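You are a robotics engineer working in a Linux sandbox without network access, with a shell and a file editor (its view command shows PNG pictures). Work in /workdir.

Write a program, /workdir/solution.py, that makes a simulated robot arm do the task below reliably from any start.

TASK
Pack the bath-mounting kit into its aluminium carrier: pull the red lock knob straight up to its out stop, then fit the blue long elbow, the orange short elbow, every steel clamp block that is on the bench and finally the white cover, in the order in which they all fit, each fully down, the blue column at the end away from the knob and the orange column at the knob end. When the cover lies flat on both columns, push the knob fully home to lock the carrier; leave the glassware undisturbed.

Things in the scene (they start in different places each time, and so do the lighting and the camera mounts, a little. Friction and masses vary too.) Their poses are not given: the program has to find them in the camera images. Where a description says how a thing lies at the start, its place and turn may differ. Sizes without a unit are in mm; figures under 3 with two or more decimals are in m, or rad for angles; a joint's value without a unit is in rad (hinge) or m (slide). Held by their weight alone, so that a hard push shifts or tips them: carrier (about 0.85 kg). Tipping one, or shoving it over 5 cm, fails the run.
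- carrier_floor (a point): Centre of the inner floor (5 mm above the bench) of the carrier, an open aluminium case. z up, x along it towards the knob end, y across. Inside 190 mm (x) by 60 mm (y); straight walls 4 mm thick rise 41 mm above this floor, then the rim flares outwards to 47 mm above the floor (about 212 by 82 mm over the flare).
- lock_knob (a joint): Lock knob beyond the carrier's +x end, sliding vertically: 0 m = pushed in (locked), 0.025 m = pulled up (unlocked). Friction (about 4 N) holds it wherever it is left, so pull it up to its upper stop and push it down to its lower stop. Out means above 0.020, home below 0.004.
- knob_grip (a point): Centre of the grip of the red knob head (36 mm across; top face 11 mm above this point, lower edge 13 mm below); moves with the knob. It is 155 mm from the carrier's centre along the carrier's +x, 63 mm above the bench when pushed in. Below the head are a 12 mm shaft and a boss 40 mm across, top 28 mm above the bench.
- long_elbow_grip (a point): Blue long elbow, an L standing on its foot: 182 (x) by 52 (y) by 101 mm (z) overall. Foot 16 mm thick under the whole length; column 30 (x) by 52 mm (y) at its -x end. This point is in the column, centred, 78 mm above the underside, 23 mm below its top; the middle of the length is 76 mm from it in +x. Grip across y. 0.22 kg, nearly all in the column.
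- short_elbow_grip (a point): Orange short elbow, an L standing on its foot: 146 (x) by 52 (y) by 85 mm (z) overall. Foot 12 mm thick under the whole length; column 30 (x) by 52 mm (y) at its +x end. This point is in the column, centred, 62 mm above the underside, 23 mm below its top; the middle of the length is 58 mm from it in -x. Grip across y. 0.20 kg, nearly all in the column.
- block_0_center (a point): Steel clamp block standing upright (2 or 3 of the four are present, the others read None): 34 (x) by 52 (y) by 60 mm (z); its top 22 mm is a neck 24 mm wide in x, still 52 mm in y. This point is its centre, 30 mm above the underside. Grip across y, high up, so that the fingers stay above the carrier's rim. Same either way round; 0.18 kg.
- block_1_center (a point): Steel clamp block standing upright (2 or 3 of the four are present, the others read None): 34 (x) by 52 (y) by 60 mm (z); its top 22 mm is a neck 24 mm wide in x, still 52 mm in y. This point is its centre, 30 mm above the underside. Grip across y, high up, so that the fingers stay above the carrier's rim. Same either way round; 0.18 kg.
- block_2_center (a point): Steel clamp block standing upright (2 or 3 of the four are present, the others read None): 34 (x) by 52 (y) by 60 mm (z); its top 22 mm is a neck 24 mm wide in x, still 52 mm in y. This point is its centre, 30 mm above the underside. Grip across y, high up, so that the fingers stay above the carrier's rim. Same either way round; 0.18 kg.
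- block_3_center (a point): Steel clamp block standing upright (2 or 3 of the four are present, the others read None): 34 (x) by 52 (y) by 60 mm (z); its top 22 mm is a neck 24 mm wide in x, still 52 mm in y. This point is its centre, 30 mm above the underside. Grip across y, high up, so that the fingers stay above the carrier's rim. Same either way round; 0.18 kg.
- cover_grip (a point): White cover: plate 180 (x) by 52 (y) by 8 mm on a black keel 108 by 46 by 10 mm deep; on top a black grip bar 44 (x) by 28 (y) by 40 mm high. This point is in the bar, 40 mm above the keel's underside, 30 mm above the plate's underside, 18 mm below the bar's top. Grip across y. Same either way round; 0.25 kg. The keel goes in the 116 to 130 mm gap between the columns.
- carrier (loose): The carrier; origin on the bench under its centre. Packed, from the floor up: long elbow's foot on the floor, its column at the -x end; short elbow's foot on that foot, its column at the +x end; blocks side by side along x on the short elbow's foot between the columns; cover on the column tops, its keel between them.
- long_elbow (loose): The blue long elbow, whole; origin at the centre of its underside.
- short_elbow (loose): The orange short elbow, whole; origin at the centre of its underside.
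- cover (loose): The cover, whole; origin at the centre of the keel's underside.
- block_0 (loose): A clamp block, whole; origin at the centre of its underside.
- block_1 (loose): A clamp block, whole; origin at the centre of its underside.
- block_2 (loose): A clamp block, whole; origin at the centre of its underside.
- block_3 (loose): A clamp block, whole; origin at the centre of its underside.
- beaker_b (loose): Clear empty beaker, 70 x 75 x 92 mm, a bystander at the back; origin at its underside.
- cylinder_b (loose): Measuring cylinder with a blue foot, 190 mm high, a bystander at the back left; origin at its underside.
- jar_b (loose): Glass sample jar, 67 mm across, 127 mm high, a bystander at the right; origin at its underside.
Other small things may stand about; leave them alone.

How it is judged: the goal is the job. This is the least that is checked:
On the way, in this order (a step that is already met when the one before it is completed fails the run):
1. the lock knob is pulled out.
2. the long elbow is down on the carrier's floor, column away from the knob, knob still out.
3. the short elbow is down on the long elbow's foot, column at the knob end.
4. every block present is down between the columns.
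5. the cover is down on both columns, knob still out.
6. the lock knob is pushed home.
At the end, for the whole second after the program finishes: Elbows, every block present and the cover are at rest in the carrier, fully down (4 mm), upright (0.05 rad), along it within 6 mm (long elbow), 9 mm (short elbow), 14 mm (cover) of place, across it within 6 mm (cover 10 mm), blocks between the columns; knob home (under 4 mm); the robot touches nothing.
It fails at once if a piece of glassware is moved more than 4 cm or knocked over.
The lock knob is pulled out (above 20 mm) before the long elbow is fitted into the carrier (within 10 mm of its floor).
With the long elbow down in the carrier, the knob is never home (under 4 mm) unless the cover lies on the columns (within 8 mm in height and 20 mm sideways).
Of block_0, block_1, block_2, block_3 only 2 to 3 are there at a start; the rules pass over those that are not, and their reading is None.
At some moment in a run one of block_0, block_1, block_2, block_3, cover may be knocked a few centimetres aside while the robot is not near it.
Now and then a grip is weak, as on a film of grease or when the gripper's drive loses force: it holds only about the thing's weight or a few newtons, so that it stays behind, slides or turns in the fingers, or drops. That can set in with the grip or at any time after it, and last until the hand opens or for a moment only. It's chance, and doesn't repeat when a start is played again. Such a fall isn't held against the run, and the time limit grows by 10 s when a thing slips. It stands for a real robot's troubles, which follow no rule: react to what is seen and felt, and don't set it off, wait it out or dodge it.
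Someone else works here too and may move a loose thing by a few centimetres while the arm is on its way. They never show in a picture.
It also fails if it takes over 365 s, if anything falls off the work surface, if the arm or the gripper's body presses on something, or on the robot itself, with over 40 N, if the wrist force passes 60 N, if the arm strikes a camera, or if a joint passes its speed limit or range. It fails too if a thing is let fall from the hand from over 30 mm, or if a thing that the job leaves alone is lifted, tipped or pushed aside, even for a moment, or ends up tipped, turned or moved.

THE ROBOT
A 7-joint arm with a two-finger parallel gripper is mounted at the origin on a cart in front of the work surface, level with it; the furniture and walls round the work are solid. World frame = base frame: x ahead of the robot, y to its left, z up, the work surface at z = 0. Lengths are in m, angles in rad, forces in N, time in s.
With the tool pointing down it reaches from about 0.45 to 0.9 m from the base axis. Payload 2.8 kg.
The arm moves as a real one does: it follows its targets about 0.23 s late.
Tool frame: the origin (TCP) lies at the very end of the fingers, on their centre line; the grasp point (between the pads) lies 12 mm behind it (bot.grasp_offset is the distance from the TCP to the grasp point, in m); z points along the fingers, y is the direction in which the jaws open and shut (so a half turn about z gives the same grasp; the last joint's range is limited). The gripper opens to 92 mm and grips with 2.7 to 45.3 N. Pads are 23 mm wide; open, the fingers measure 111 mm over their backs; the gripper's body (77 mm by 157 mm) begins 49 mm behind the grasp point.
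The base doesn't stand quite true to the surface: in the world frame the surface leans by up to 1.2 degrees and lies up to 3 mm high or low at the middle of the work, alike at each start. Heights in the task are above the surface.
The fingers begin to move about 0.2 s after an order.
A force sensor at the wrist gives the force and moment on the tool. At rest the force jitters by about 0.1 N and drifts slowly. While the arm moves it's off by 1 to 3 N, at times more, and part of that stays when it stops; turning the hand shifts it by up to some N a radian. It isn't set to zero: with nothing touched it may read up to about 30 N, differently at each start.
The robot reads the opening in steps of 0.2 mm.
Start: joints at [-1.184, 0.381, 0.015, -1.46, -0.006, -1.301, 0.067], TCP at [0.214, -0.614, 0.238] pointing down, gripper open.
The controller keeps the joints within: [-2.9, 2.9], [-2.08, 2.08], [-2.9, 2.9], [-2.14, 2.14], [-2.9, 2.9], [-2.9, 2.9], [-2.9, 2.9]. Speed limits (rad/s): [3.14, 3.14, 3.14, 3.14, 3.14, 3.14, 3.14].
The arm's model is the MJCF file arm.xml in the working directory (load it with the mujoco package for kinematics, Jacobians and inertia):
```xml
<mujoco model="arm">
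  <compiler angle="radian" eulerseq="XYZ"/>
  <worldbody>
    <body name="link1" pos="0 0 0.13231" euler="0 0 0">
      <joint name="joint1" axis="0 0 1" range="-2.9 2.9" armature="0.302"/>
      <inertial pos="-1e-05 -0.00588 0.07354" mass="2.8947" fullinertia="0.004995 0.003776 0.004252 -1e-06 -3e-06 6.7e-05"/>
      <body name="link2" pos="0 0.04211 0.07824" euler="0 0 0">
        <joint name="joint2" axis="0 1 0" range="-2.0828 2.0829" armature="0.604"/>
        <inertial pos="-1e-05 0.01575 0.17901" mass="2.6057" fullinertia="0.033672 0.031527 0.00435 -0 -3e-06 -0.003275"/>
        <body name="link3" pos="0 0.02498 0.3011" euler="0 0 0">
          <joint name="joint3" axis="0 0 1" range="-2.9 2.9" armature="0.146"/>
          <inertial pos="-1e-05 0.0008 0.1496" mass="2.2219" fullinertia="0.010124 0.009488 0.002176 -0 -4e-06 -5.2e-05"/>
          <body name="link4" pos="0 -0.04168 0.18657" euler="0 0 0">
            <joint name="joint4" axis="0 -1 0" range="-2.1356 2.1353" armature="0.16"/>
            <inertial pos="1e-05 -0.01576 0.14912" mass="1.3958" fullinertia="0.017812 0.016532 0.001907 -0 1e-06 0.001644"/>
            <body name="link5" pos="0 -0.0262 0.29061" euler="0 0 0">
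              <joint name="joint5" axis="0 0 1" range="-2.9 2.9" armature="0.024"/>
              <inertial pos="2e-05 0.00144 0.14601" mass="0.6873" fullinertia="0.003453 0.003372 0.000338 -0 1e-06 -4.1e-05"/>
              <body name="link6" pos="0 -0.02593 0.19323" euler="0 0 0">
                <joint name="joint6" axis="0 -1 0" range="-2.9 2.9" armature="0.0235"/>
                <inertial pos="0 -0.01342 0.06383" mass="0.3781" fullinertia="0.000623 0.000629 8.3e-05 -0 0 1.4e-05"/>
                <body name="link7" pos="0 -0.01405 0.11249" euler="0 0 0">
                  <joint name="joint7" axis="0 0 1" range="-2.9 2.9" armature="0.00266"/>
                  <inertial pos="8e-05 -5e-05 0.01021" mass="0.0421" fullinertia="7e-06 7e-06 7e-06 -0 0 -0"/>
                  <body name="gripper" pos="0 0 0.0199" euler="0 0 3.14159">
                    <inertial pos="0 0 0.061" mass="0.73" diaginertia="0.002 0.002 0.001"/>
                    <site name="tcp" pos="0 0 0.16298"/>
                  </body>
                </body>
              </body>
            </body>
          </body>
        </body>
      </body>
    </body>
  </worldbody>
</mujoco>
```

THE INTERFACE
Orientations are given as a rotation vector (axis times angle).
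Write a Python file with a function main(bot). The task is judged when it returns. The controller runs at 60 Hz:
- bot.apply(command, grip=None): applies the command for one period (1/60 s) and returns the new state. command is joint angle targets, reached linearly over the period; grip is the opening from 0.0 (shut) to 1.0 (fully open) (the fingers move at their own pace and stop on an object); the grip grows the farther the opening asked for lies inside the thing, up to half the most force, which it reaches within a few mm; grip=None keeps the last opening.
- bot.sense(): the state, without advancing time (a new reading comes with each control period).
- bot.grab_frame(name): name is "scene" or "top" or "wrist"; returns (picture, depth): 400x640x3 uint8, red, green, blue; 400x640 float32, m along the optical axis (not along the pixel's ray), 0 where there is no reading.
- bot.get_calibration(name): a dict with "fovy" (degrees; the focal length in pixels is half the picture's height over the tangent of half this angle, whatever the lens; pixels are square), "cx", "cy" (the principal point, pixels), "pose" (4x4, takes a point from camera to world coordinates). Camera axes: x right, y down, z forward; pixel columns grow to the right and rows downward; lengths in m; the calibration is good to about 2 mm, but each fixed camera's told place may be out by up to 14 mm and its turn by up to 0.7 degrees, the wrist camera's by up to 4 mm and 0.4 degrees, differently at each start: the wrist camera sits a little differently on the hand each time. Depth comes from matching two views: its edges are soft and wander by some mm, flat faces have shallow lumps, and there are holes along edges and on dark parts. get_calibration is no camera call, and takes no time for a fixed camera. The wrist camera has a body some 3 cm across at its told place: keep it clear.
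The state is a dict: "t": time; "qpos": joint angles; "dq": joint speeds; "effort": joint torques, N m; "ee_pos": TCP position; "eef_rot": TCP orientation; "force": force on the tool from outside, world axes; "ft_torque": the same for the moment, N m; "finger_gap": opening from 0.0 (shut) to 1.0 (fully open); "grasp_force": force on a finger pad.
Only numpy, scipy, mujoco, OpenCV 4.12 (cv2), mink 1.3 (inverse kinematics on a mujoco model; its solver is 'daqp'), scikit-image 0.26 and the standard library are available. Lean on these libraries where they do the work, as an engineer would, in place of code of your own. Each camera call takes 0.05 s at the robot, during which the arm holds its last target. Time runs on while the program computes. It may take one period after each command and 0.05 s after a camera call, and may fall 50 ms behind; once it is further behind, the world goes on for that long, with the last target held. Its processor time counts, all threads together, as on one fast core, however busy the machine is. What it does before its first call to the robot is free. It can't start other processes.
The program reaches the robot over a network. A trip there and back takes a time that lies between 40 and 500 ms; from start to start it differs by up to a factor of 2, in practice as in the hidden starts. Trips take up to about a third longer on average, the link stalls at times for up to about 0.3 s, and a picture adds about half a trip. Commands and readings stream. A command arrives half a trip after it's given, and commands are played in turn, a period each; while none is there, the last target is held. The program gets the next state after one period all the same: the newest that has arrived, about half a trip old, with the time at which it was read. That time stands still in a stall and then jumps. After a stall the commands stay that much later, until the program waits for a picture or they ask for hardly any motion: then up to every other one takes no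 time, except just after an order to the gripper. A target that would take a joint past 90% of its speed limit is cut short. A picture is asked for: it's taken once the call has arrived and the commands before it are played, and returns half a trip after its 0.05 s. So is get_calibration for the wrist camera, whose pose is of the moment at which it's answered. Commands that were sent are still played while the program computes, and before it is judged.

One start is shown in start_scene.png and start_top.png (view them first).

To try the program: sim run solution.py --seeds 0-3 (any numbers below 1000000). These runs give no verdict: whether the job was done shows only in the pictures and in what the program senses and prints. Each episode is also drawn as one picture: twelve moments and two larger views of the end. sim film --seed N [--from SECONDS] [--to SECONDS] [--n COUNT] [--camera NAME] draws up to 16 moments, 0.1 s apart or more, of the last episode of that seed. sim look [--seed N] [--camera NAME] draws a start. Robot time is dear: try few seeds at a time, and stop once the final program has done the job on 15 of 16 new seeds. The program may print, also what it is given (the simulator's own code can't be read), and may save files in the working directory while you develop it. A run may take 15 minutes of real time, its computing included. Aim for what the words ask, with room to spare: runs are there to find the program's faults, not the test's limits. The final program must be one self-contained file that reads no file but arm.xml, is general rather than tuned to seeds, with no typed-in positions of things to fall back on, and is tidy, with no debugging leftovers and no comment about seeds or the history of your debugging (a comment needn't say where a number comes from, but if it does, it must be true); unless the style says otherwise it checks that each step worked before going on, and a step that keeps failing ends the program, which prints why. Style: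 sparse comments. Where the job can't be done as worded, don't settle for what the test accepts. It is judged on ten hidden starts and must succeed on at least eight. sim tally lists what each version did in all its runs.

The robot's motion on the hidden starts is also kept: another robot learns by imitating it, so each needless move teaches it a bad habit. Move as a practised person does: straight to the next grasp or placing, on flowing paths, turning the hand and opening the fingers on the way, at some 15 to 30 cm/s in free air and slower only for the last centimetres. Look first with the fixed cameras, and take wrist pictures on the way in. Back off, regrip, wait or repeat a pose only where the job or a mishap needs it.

View /workdir/start_scene.png

View /workdir/start_top.png

```bash
cd /workdir; ls -la; sim --help; sim run --help; nproc; free -g; python --version
```

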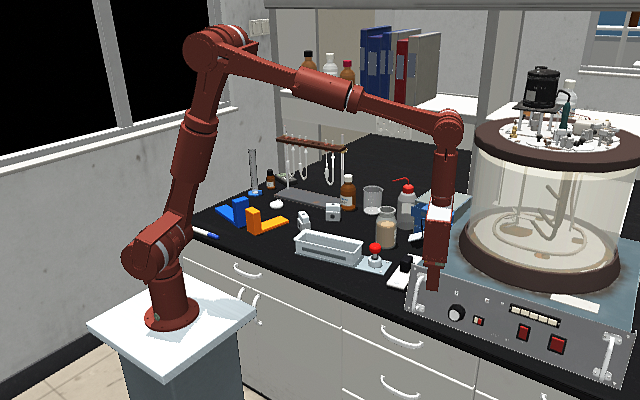

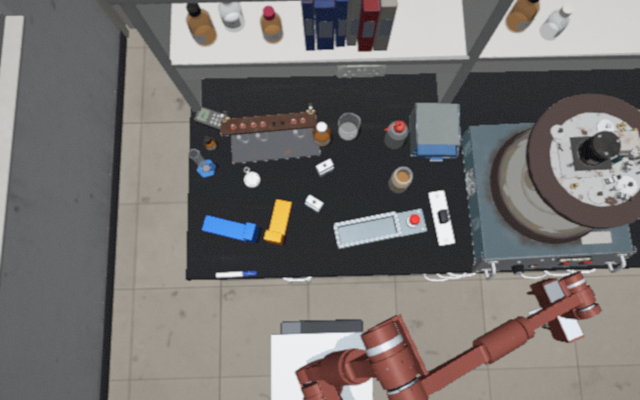

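```text
total 764
drwxr-xr-x  3 agent agent   4096 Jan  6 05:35 .
drwxr-xr-x 23 root  root    4096 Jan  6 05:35 ..
-rw-r--r--  1 agent agent   2398 Jan  1  1970 arm.xml
drwxr-xr-x  2 agent agent   4096 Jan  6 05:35 pics
-rw-r--r--  1 agent agent 384536 Jan  1  1970 start_scene.png
-rw-r--r--  1 agent agent 378290 Jan  1  1970 start_top.png
usage: sim [-h] {run,look,film,tally} ...

positional arguments:
  {run,look,film,tally}

options:
  -h, --help            show this help message and exit
usage: sim run [-h] [--seeds SEEDS] [--film] program

positional arguments:
  program

options:
  -h, --help     show this help message and exit
  --seeds SEEDS
  --film
4
               total        used        free      shared  buff/cache   available
Mem:               7           0           7           0           0           7
Swap:              0           0           0
Python 3.13.15
```

```bash
cd /workdir; ls pics; sim look --help; sim film --help; mkdir -p d; cat > grab.py <<'E'
import numpy as np, pickle, time
def main(bot):
    o={}
    s=bot.sense(); print(s, bot.grasp_offset)
    for n in ("top","scene","wrist"):
        o[n]=(bot.get_calibration(n),[bot.grab_frame(n) for i in range(2)])
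        print(n,o[n][0],bot.sense()['t'])
    o['s']=s
    pickle.dump(o,open('d/g_%d.pkl'%time.time_ns(),'wb'))
E
time sim run grab.py --seeds 0; ls d pics
```

```text
usage: sim look [-h] [--seed SEED] [--camera CAMERA]

options:
  -h, --help       show this help message and exit
  --seed SEED
  --camera CAMERA
usage: sim film [-h] [--seed SEED] [--from START] [--to STOP] [--n N]
                [--camera CAMERA]

options:
  -h, --help       show this help message and exit
  --seed SEED
  --from START
  --to STOP
  --n N
  --camera CAMERA
seed 0: ran (2.98 s)
  peaks (forces smoothed over 0.04 s; joint_speed as a share of its limit): {'wrist_N': 0.14, 'joint_speed': 0.0}
  printed:
    {'t': 0.0, 'qpos': array([-1.18174357,  0.38090675,  0.01772273, -1.46254425, -0.00573735,
           -1.29823157,  0.06859532]), 'dq': array([-5.22185970e-04, -9.91205156e-04, -9.94511716e-05,  3.48042500e-04,
            2.92554774e-03,  2.10450454e-03,  1.04361755e-03]), 'effort': array([ -0.2266229 , -25.16091927,  -1.14052426,   9.75131728,
            -0.88427627,  -0.04268034,   0.04939084]), 'ee_pos': array([ 0.21664977, -0.61261962,  0.23714344]), 'eef_rot': array([-2.56309239e+00,  1.81503796e+00, -8.28972309e-04]), 'force': array([  8.93552336,  17.24937558, -28.89750657]), 'ft_torque': array([ 0.56714439, -0.02980442,  0.15481977]), 'grasp_force': 0.0, 'finger_gap': 0.9990609303341342} 0.0115
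    top {'fovy': 41.172545534050954, 'cx': 327.8922236962311, 'cy': 191.59559231598976, 'pose': array([[-0.00827599, -0.97522718,  0.2210508 ,  0.24083721],
           [-0.99996143,  0.00742102, -0.00469797,  0.00469708],
           [ 0.00294116, -0.22108116, -0.97525098,  1.75282647],
           [ 0.        ,  0.        ,  0.        ,  1.        ]])} 0.4333
    scene {'fovy': 45.908306481327024, 'cx': 321.47731127420633, 'cy': 202.6502123890544, 'pose': array([[ 0.60239473, -0.34461103,  0.71997488, -0.55354156],
           [-0.79765273, -0.22655246,  0.55894911, -0.92828886],
           [-0.02950795, -0.91099793, -0.41135393,  0.73575196],
           [ 0.        ,  0.        ,  0.        ,  1.        ]])} 0.9667
    wrist {'fovy': 70.87414545954685, 'cx': 319.64738577140236, 'cy': 200.94125288016212, 'pose': array([[-0.9434361 , -0.31669344, -0.09815089,  0.26553624],
           [-0.33155226,  0.90007463,  0.28273445, -0.67940239],
           [-0.00119701,  0.29928403, -0.95416332,  0.38116507],
           [ 0.        ,  0.        ,  0.        ,  1.        ]])} 1.6
1 run
d:
g_1799215218392190960.pkl

pics:

real	0m9.829s
user	0m0.024s
sys	0m0.010s
```

```bash
cd /workdir; for s in 1 2 3 4 5 6 7 8 9 10 11; do sim run grab.py --seeds $s >/dev/null; done; i=0; for f in $(ls d/g_*.pkl); do mv $f d/s$i.pkl; i=$((i+1)); done; ls d . ; cat > v.py <<'E'
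import pickle,numpy as np,cv2
ims=[]
for i in range(12):
    o=pickle.load(open(f'd/s{i}.pkl','rb'))
    im=o['top'][1][0][0][90:290,180:490]
    ims.append(cv2.resize(im,None,fx=2,fy=2,interpolation=cv2.INTER_CUBIC))
    print(o['s']['qpos'].round(2), o['top'][0]['pose'][:3,3],o['top'][0]['fovy'])
cv2.imwrite('a.png',np.vstack([np.hstack(ims[i:i+3]) for i in range(0,12,3)])[:,:,::-1])
E
python v.py
```

View /workdir/a.png

```text
.:
arm.xml
d
grab.py
pics
start_scene.png
start_top.png

d:
s0.pkl
s1.pkl
s10.pkl
s11.pkl
s2.pkl
s3.pkl
s4.pkl
s5.pkl
s6.pkl
s7.pkl
s8.pkl
s9.pkl
[-1.18  0.38  0.02 -1.46 -0.01 -1.3   0.07] [0.24083721 0.00469708 1.75282647] 41.172545534050954
[-1.18  0.38  0.02 -1.46 -0.01 -1.3   0.07] [ 0.23079817 -0.00300136  1.74193714] 41.172545534050954
[-1.18  0.38  0.02 -1.46 -0.01 -1.3   0.07] [ 0.22380855 -0.01425529  1.77972316] 41.172545534050954
[-1.18  0.38  0.02 -1.46 -0.01 -1.3   0.07] [ 0.23817681 -0.01420053  1.77305647] 41.172545534050954
[-1.18  0.38  0.02 -1.46 -0.01 -1.3   0.07] [ 0.23467882 -0.0059737   1.73507394] 41.172545534050954
[-1.18  0.38  0.02 -1.46 -0.01 -1.3   0.07] [ 0.21137669 -0.00715626  1.76726729] 41.172545534050954
[-1.18  0.38  0.02 -1.46 -0.01 -1.3   0.07] [ 0.21557087 -0.02386592  1.77396129] 41.172545534050954
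[-1.18  0.38  0.02 -1.46 -0.01 -1.3   0.07] [2.30115724e-01 1.69317248e-03 1.74071265e+00] 41.172545534050954
[-1.18  0.38  0.02 -1.46 -0.01 -1.3   0.07] [ 0.21007372 -0.00452061  1.76696   ] 41.172545534050954
[-1.18  0.38  0.02 -1.46 -0.01 -1.3   0.07] [ 0.21402573 -0.00747524  1.76962305] 41.172545534050954
[-1.18  0.38  0.02 -1.46 -0.01 -1.3   0.07] [ 0.22454705 -0.01563426  1.77392056] 41.172545534050954
[-1.18  0.38  0.02 -1.46 -0.01 -1.3   0.07] [ 0.20810829 -0.00885817  1.74299366] 41.172545534050954
```

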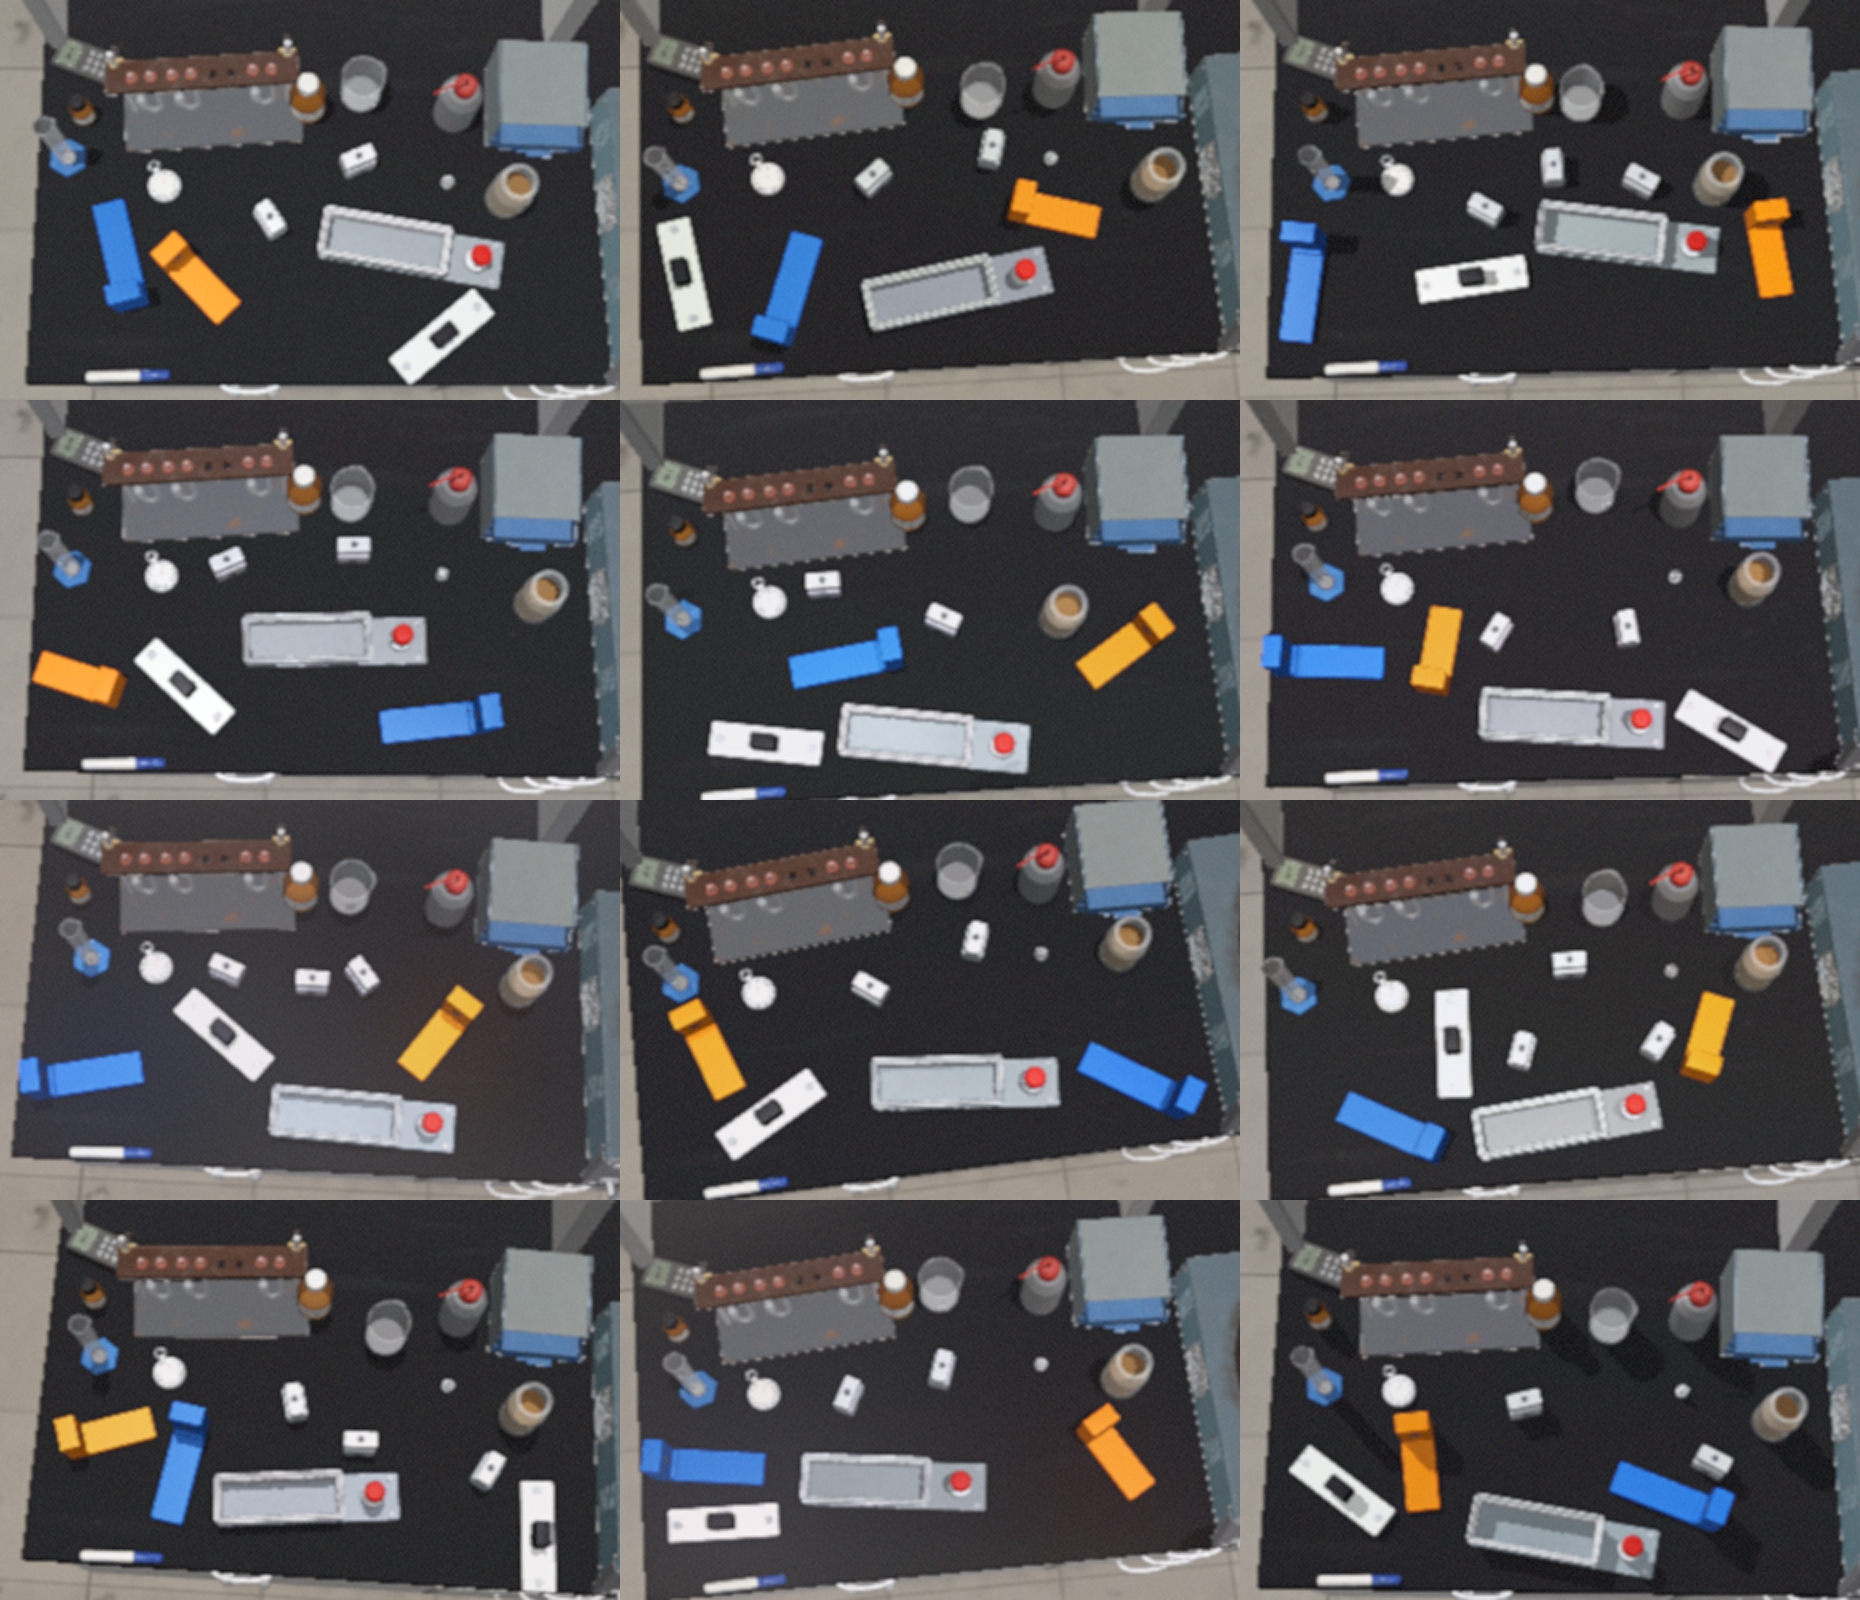

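```bash
cd /workdir; cat > u.py <<'E'
import pickle,numpy as np,cv2
def cloud(c,d):
    f=200/np.tan(np.radians(c['fovy'])/2)
    v,u=np.mgrid[:400,:640]
    P=np.stack([(u-c['cx'])/f*d,(v-c['cy'])/f*d,d],-1)
    return P@c['pose'][:3,:3].T+c['pose'][:3,3]
def col(z,ok,lo=-.02,hi=.14):
    a=cv2.applyColorMap((np.clip((z-lo)/(hi-lo),0,1)*255).astype('u1'),cv2.COLORMAP_TURBO);a[~ok]=0;return a
E
cat > v.py <<'E'
from u import *
rows=[]
for i in (0,2):
    o=pickle.load(open(f'd/s{i}.pkl','rb'))
    r=[]
    for n,sl in(('top',np.s_[90:290,180:490]),('scene',np.s_[130:330,170:480])):
        im,d=o[n][1][0];P=cloud(o[n][0],d)
        print(np.nanmedian(abs(d-o[n][1][1][1])[sl]))
        r.append(cv2.resize(col(P[...,2],d>0)[sl],None,fx=3,fy=3,interpolation=0))
    rows.append(np.hstack(r))
cv2.imwrite('a.png',np.vstack(rows))
# overhead max map
H=np.full((240,360),-1.)
for n in('top','scene','wrist'):
    im,d=o[n][1][0];P=cloud(o[n][0],d)[d>0]
    i=((1.2-P[:,0])/.005).astype(int);j=((.8-P[:,1])/.005).astype(int);k=(i>=0)&(i<240)&(j>=0)&(j<360)
    np.maximum.at(H,(i[k],j[k]),P[k,2])
b=cv2.resize(col(H,H>-.1,0,.6),None,fx=4,fy=4,interpolation=0)
for x in np.arange(0,1.21,.1): cv2.putText(b,'%.1f-'%x,(0,int((1.2-x)*800)+4),0,.5,(255,255,255))
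for y in np.arange(-1,.8,.1): cv2.putText(b,'|%.1f'%y,(int((.8-y)*800),950),0,.5,(255,255,255))
cv2.imwrite('b.png',b)
cv2.imwrite('c.png',o['wrist'][1][0][0][...,::-1])
E
python v.py
```

View /workdir/a.png

View /workdir/b.png

View /workdir/c.png

```text
0.0048726797
0.0036751032
0.0050433874
0.0039085746
```

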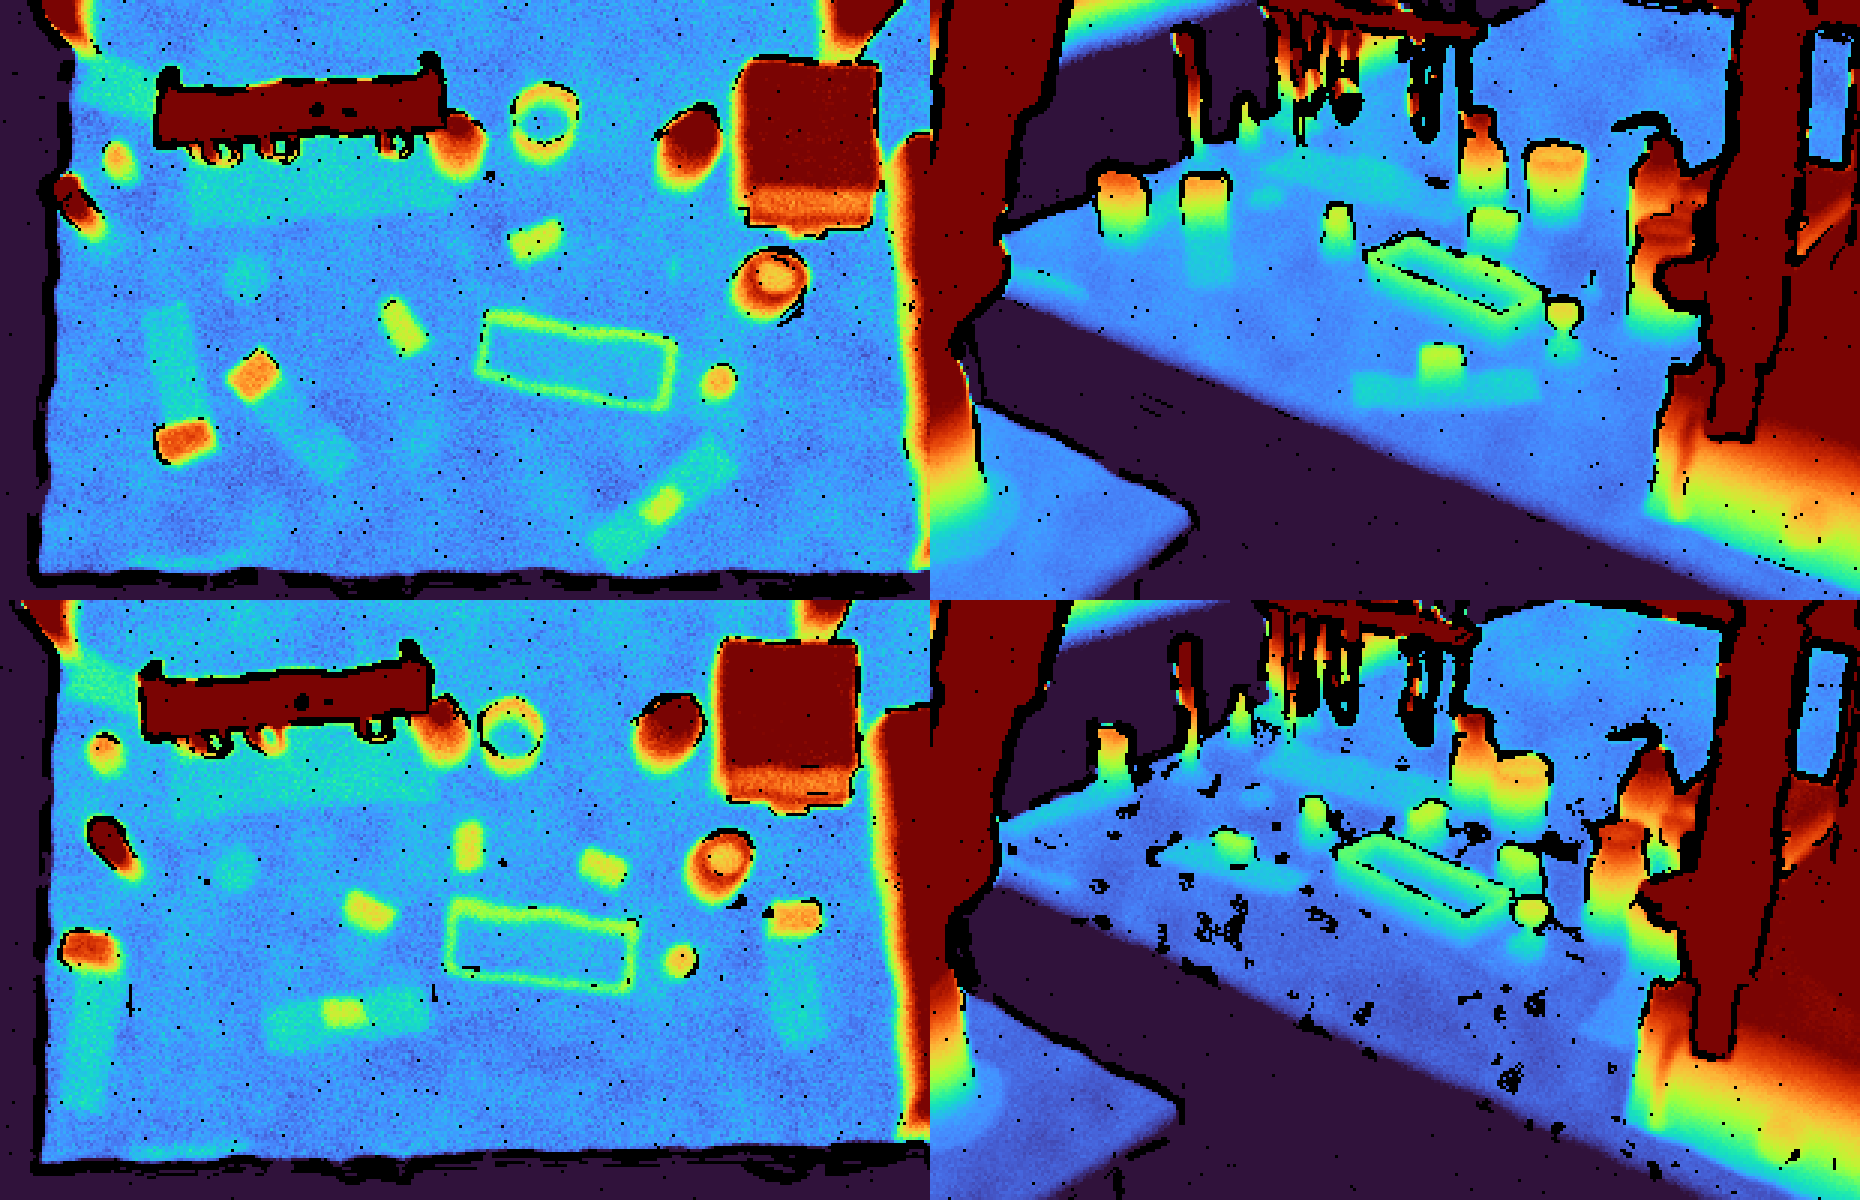

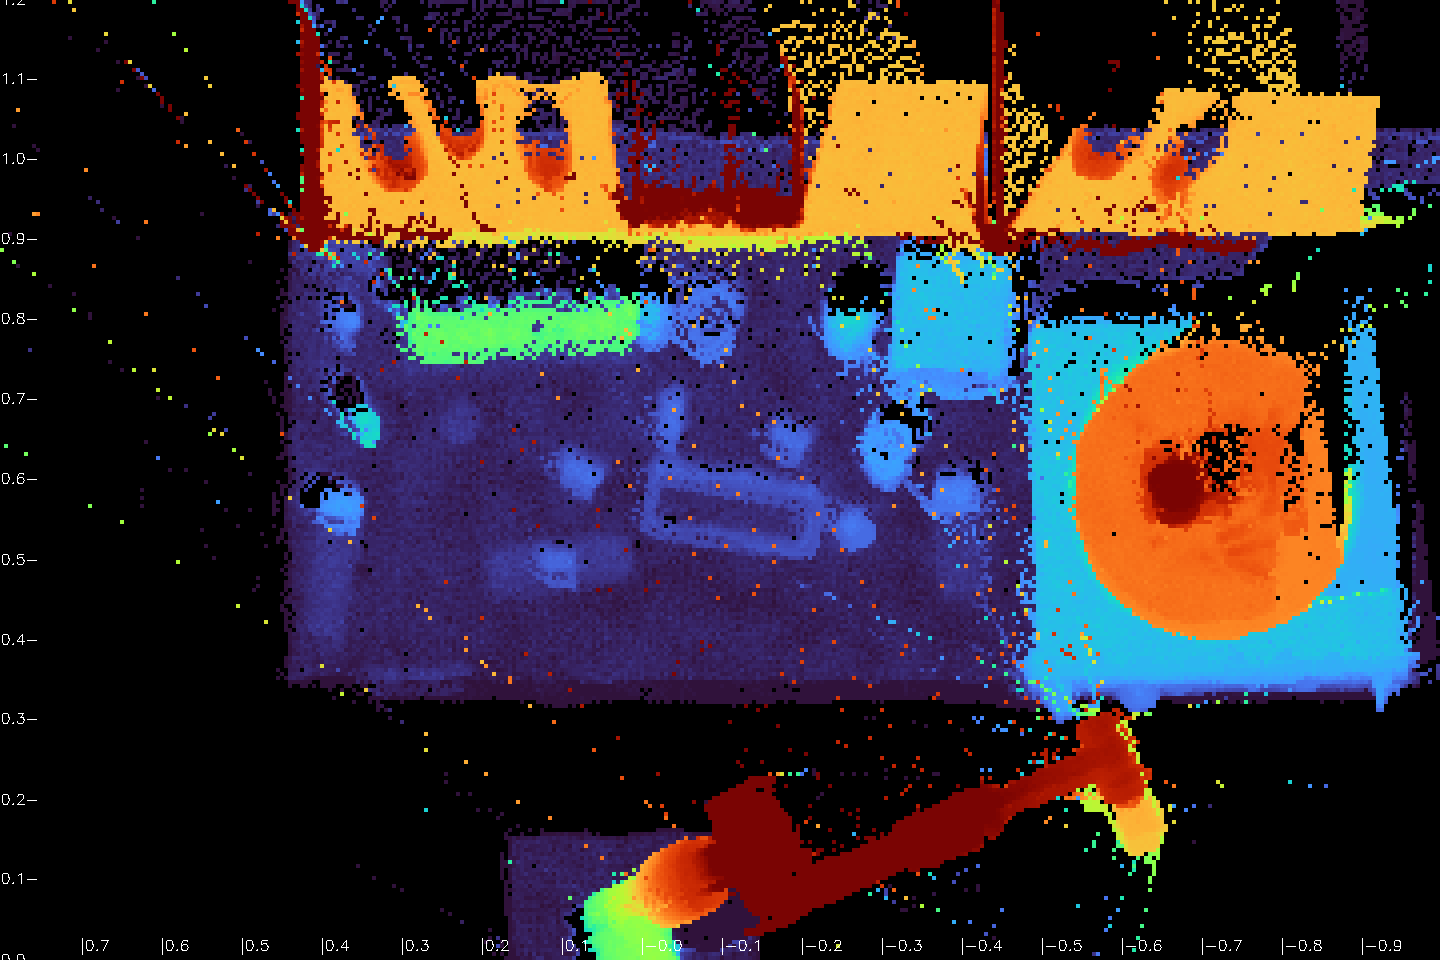

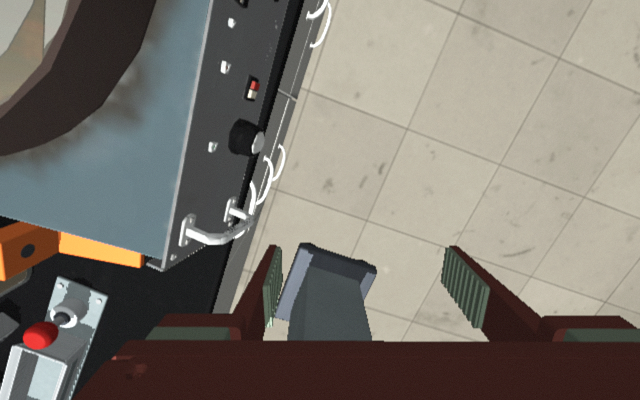

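```bash
cd /workdir; cat > v.py <<'E'
from u import *
from scipy.spatial.transform import Rotation as R
np.set_printoptions(precision=4,suppress=True,linewidth=150)
ims=[]
for i in range(12):
    o=pickle.load(open(f'd/s{i}.pkl','rb'));s=o['s']
    T=np.eye(4);T[:3,:3]=R.from_rotvec(s['eef_rot']).as_matrix();T[:3,3]=s['ee_pos']
    c=o['wrist'][0];X=np.linalg.inv(T)@c['pose']
    im,d=o['top'][1][0];P=cloud(o['top'][0],d);h=cv2.cvtColor(im,cv2.COLOR_RGB2HSV)
    k=((h[...,0]<6)|(h[...,0]>174))&(h[...,1]>150)&(h[...,2]>120)&(P[...,0]<.7)&(abs(P[...,2]-.07)<.03)
    print(X[:3,3],R.from_matrix(X[:3,:3]).as_euler('xyz',degrees=True),c['fovy'],c['cx'],c['cy'],np.median(P[k],0))
    if i<3:
        im,d=o['wrist'][1][0];Q=cloud(dict(c,pose=X),d)
        ims.append(np.hstack([im[220:,120:600,::-1],col(Q[...,2],d>0,-.08,.01)[220:,120:600]]))
cv2.imwrite('a.png',cv2.resize(np.vstack(ims),None,fx=2,fy=2,interpolation=0))
E
python v.py
cat > e1.py <<'E'
import numpy as np, mujoco, mink, pickle, time
from scipy.spatial.transform import Rotation as R
def main(bot):
    m=mujoco.MjModel.from_xml_path('arm.xml');cfg=mink.Configuration(m)
    s=bot.sense();cfg.update(s['qpos'])
    task=mink.FrameTask('tcp','site',1.,.3);post=mink.PostureTask(m,np.array([0,0,.01,0,0,0,0]));post.set_target(np.zeros(7))
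    log=[];pics=[]
    cur=np.r_[s['ee_pos'],-1.232]
    def step(p,g=None):
        Rm=R.from_euler('ZX',[p[3],np.pi]).as_matrix()
        task.set_target(mink.SE3.from_rotation_and_translation(mink.SO3.from_matrix(Rm),p[:3]))
        for i in range(2): cfg.integrate_inplace(mink.solve_ik(cfg,[task,post],1.,'daqp',damping=1e-6),1.)
        s=bot.apply(cfg.q.copy(),g);log.append((p.copy(),cfg.q.copy(),g,s))
    def go(p,T,g=None):
        nonlocal cur
        p=np.array(p,float)
        for u in np.linspace(0,1,int(T*60)): step(cur+(p-cur)*u**3*(10-15*u+6*u*u),g)
        cur=p
    def pic():
        go(cur,1.);f=bot.grab_frame('wrist');pics.append((f,bot.sense(),bot.get_calibration('wrist')))
    go([.3,-.35,.25,-1.4],2)
    for p in ([.52,-.2,.16,-1.7],[.53,-.1,.2,-1.7],[.42,-.22,.13,-.9],[.6,.06,.13,-1.],[.52,.22,.15,.7],[.48,.29,.16,.2],[.53,-.1,.16,1.4]):
        go(p,2);pic()
    for g in(.75,.565,.3,0):
        go(cur,.7,g);pic()
    go([.43,0,.02,1.4],2);go(cur,1);pic()
    f0=log[-1][3]['force']
    while np.linalg.norm(log[-1][3]['force']-f0)<10 and cur[2]>-.015:
        cur[2]-=.004/60;step(cur)
    go(cur,1.5);go(cur+[0,0,.05,0],1,1.);go(cur,1)
    pickle.dump((log,pics),open('d/e1.pkl','wb'))
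E
time sim run e1.py --seeds 0
```

View /workdir/a.png

```text
[ 0.0792 -0.0241 -0.144 ] [-17.4087  -0.008   90.029 ] 70.87414545954685 319.64738577140236 200.94125288016212 [ 0.5318 -0.2982  0.0831]
[ 0.0792 -0.0241 -0.144 ] [-17.4088  -0.0079  90.0292] 70.87414545954685 319.64738577140236 200.94125288016212 [ 0.4586 -0.1765  0.0619]
[ 0.0792 -0.0241 -0.144 ] [-17.4091  -0.008   90.0295] 70.87414545954685 319.64738577140236 200.94125288016212 [ 0.5384 -0.2708  0.0803]
[ 0.0792 -0.0241 -0.144 ] [-17.4089  -0.0078  90.0291] 70.87414545954685 319.64738577140236 200.94125288016212 [ 0.5473 -0.1987  0.076 ]
[ 0.0792 -0.0241 -0.144 ] [-17.409   -0.0079  90.0295] 70.87414545954685 319.64738577140236 200.94125288016212 [ 0.3803 -0.1458  0.0676]
[ 0.0792 -0.0241 -0.144 ] [-17.4086  -0.0079  90.0295] 70.87414545954685 319.64738577140236 200.94125288016212 [ 0.4116 -0.1829  0.0645]
[ 0.0792 -0.0241 -0.144 ] [-17.4091  -0.0081  90.0292] 70.87414545954685 319.64738577140236 200.94125288016212 [ 0.4113 -0.2551  0.0768]
[ 0.0792 -0.0241 -0.144 ] [-17.4085  -0.0079  90.0291] 70.87414545954685 319.64738577140236 200.94125288016212 [ 0.4592 -0.21    0.07  ]
[ 0.0792 -0.0241 -0.144 ] [-17.4092  -0.0078  90.0291] 70.87414545954685 319.64738577140236 200.94125288016212 [ 0.4323 -0.1766  0.077 ]
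[ 0.0792 -0.0241 -0.144 ] [-17.4094  -0.0079  90.0297] 70.87414545954685 319.64738577140236 200.94125288016212 [ 0.4783 -0.1338  0.0775]
[ 0.0792 -0.0241 -0.144 ] [-17.4087  -0.0079  90.0293] 70.87414545954685 319.64738577140236 200.94125288016212 [ 0.466  -0.0897  0.0672]
[ 0.0792 -0.0241 -0.144 ] [-17.4087  -0.008   90.0293] 70.87414545954685 319.64738577140236 200.94125288016212 [ 0.377  -0.1701  0.0678]
seed 0: stopped at 46.75 s: the force at the wrist passed 60 N (46.75 s)
  peaks (forces smoothed over 0.04 s; joint_speed as a share of its limit): {'wrist_N': 61.8, 'joint_speed': 0.57}
seed 0 drawn, picture: /workdir/pics/film_13_0.png
1 run

real	1m7.296s
user	0m0.028s
sys	0m0.017s
```

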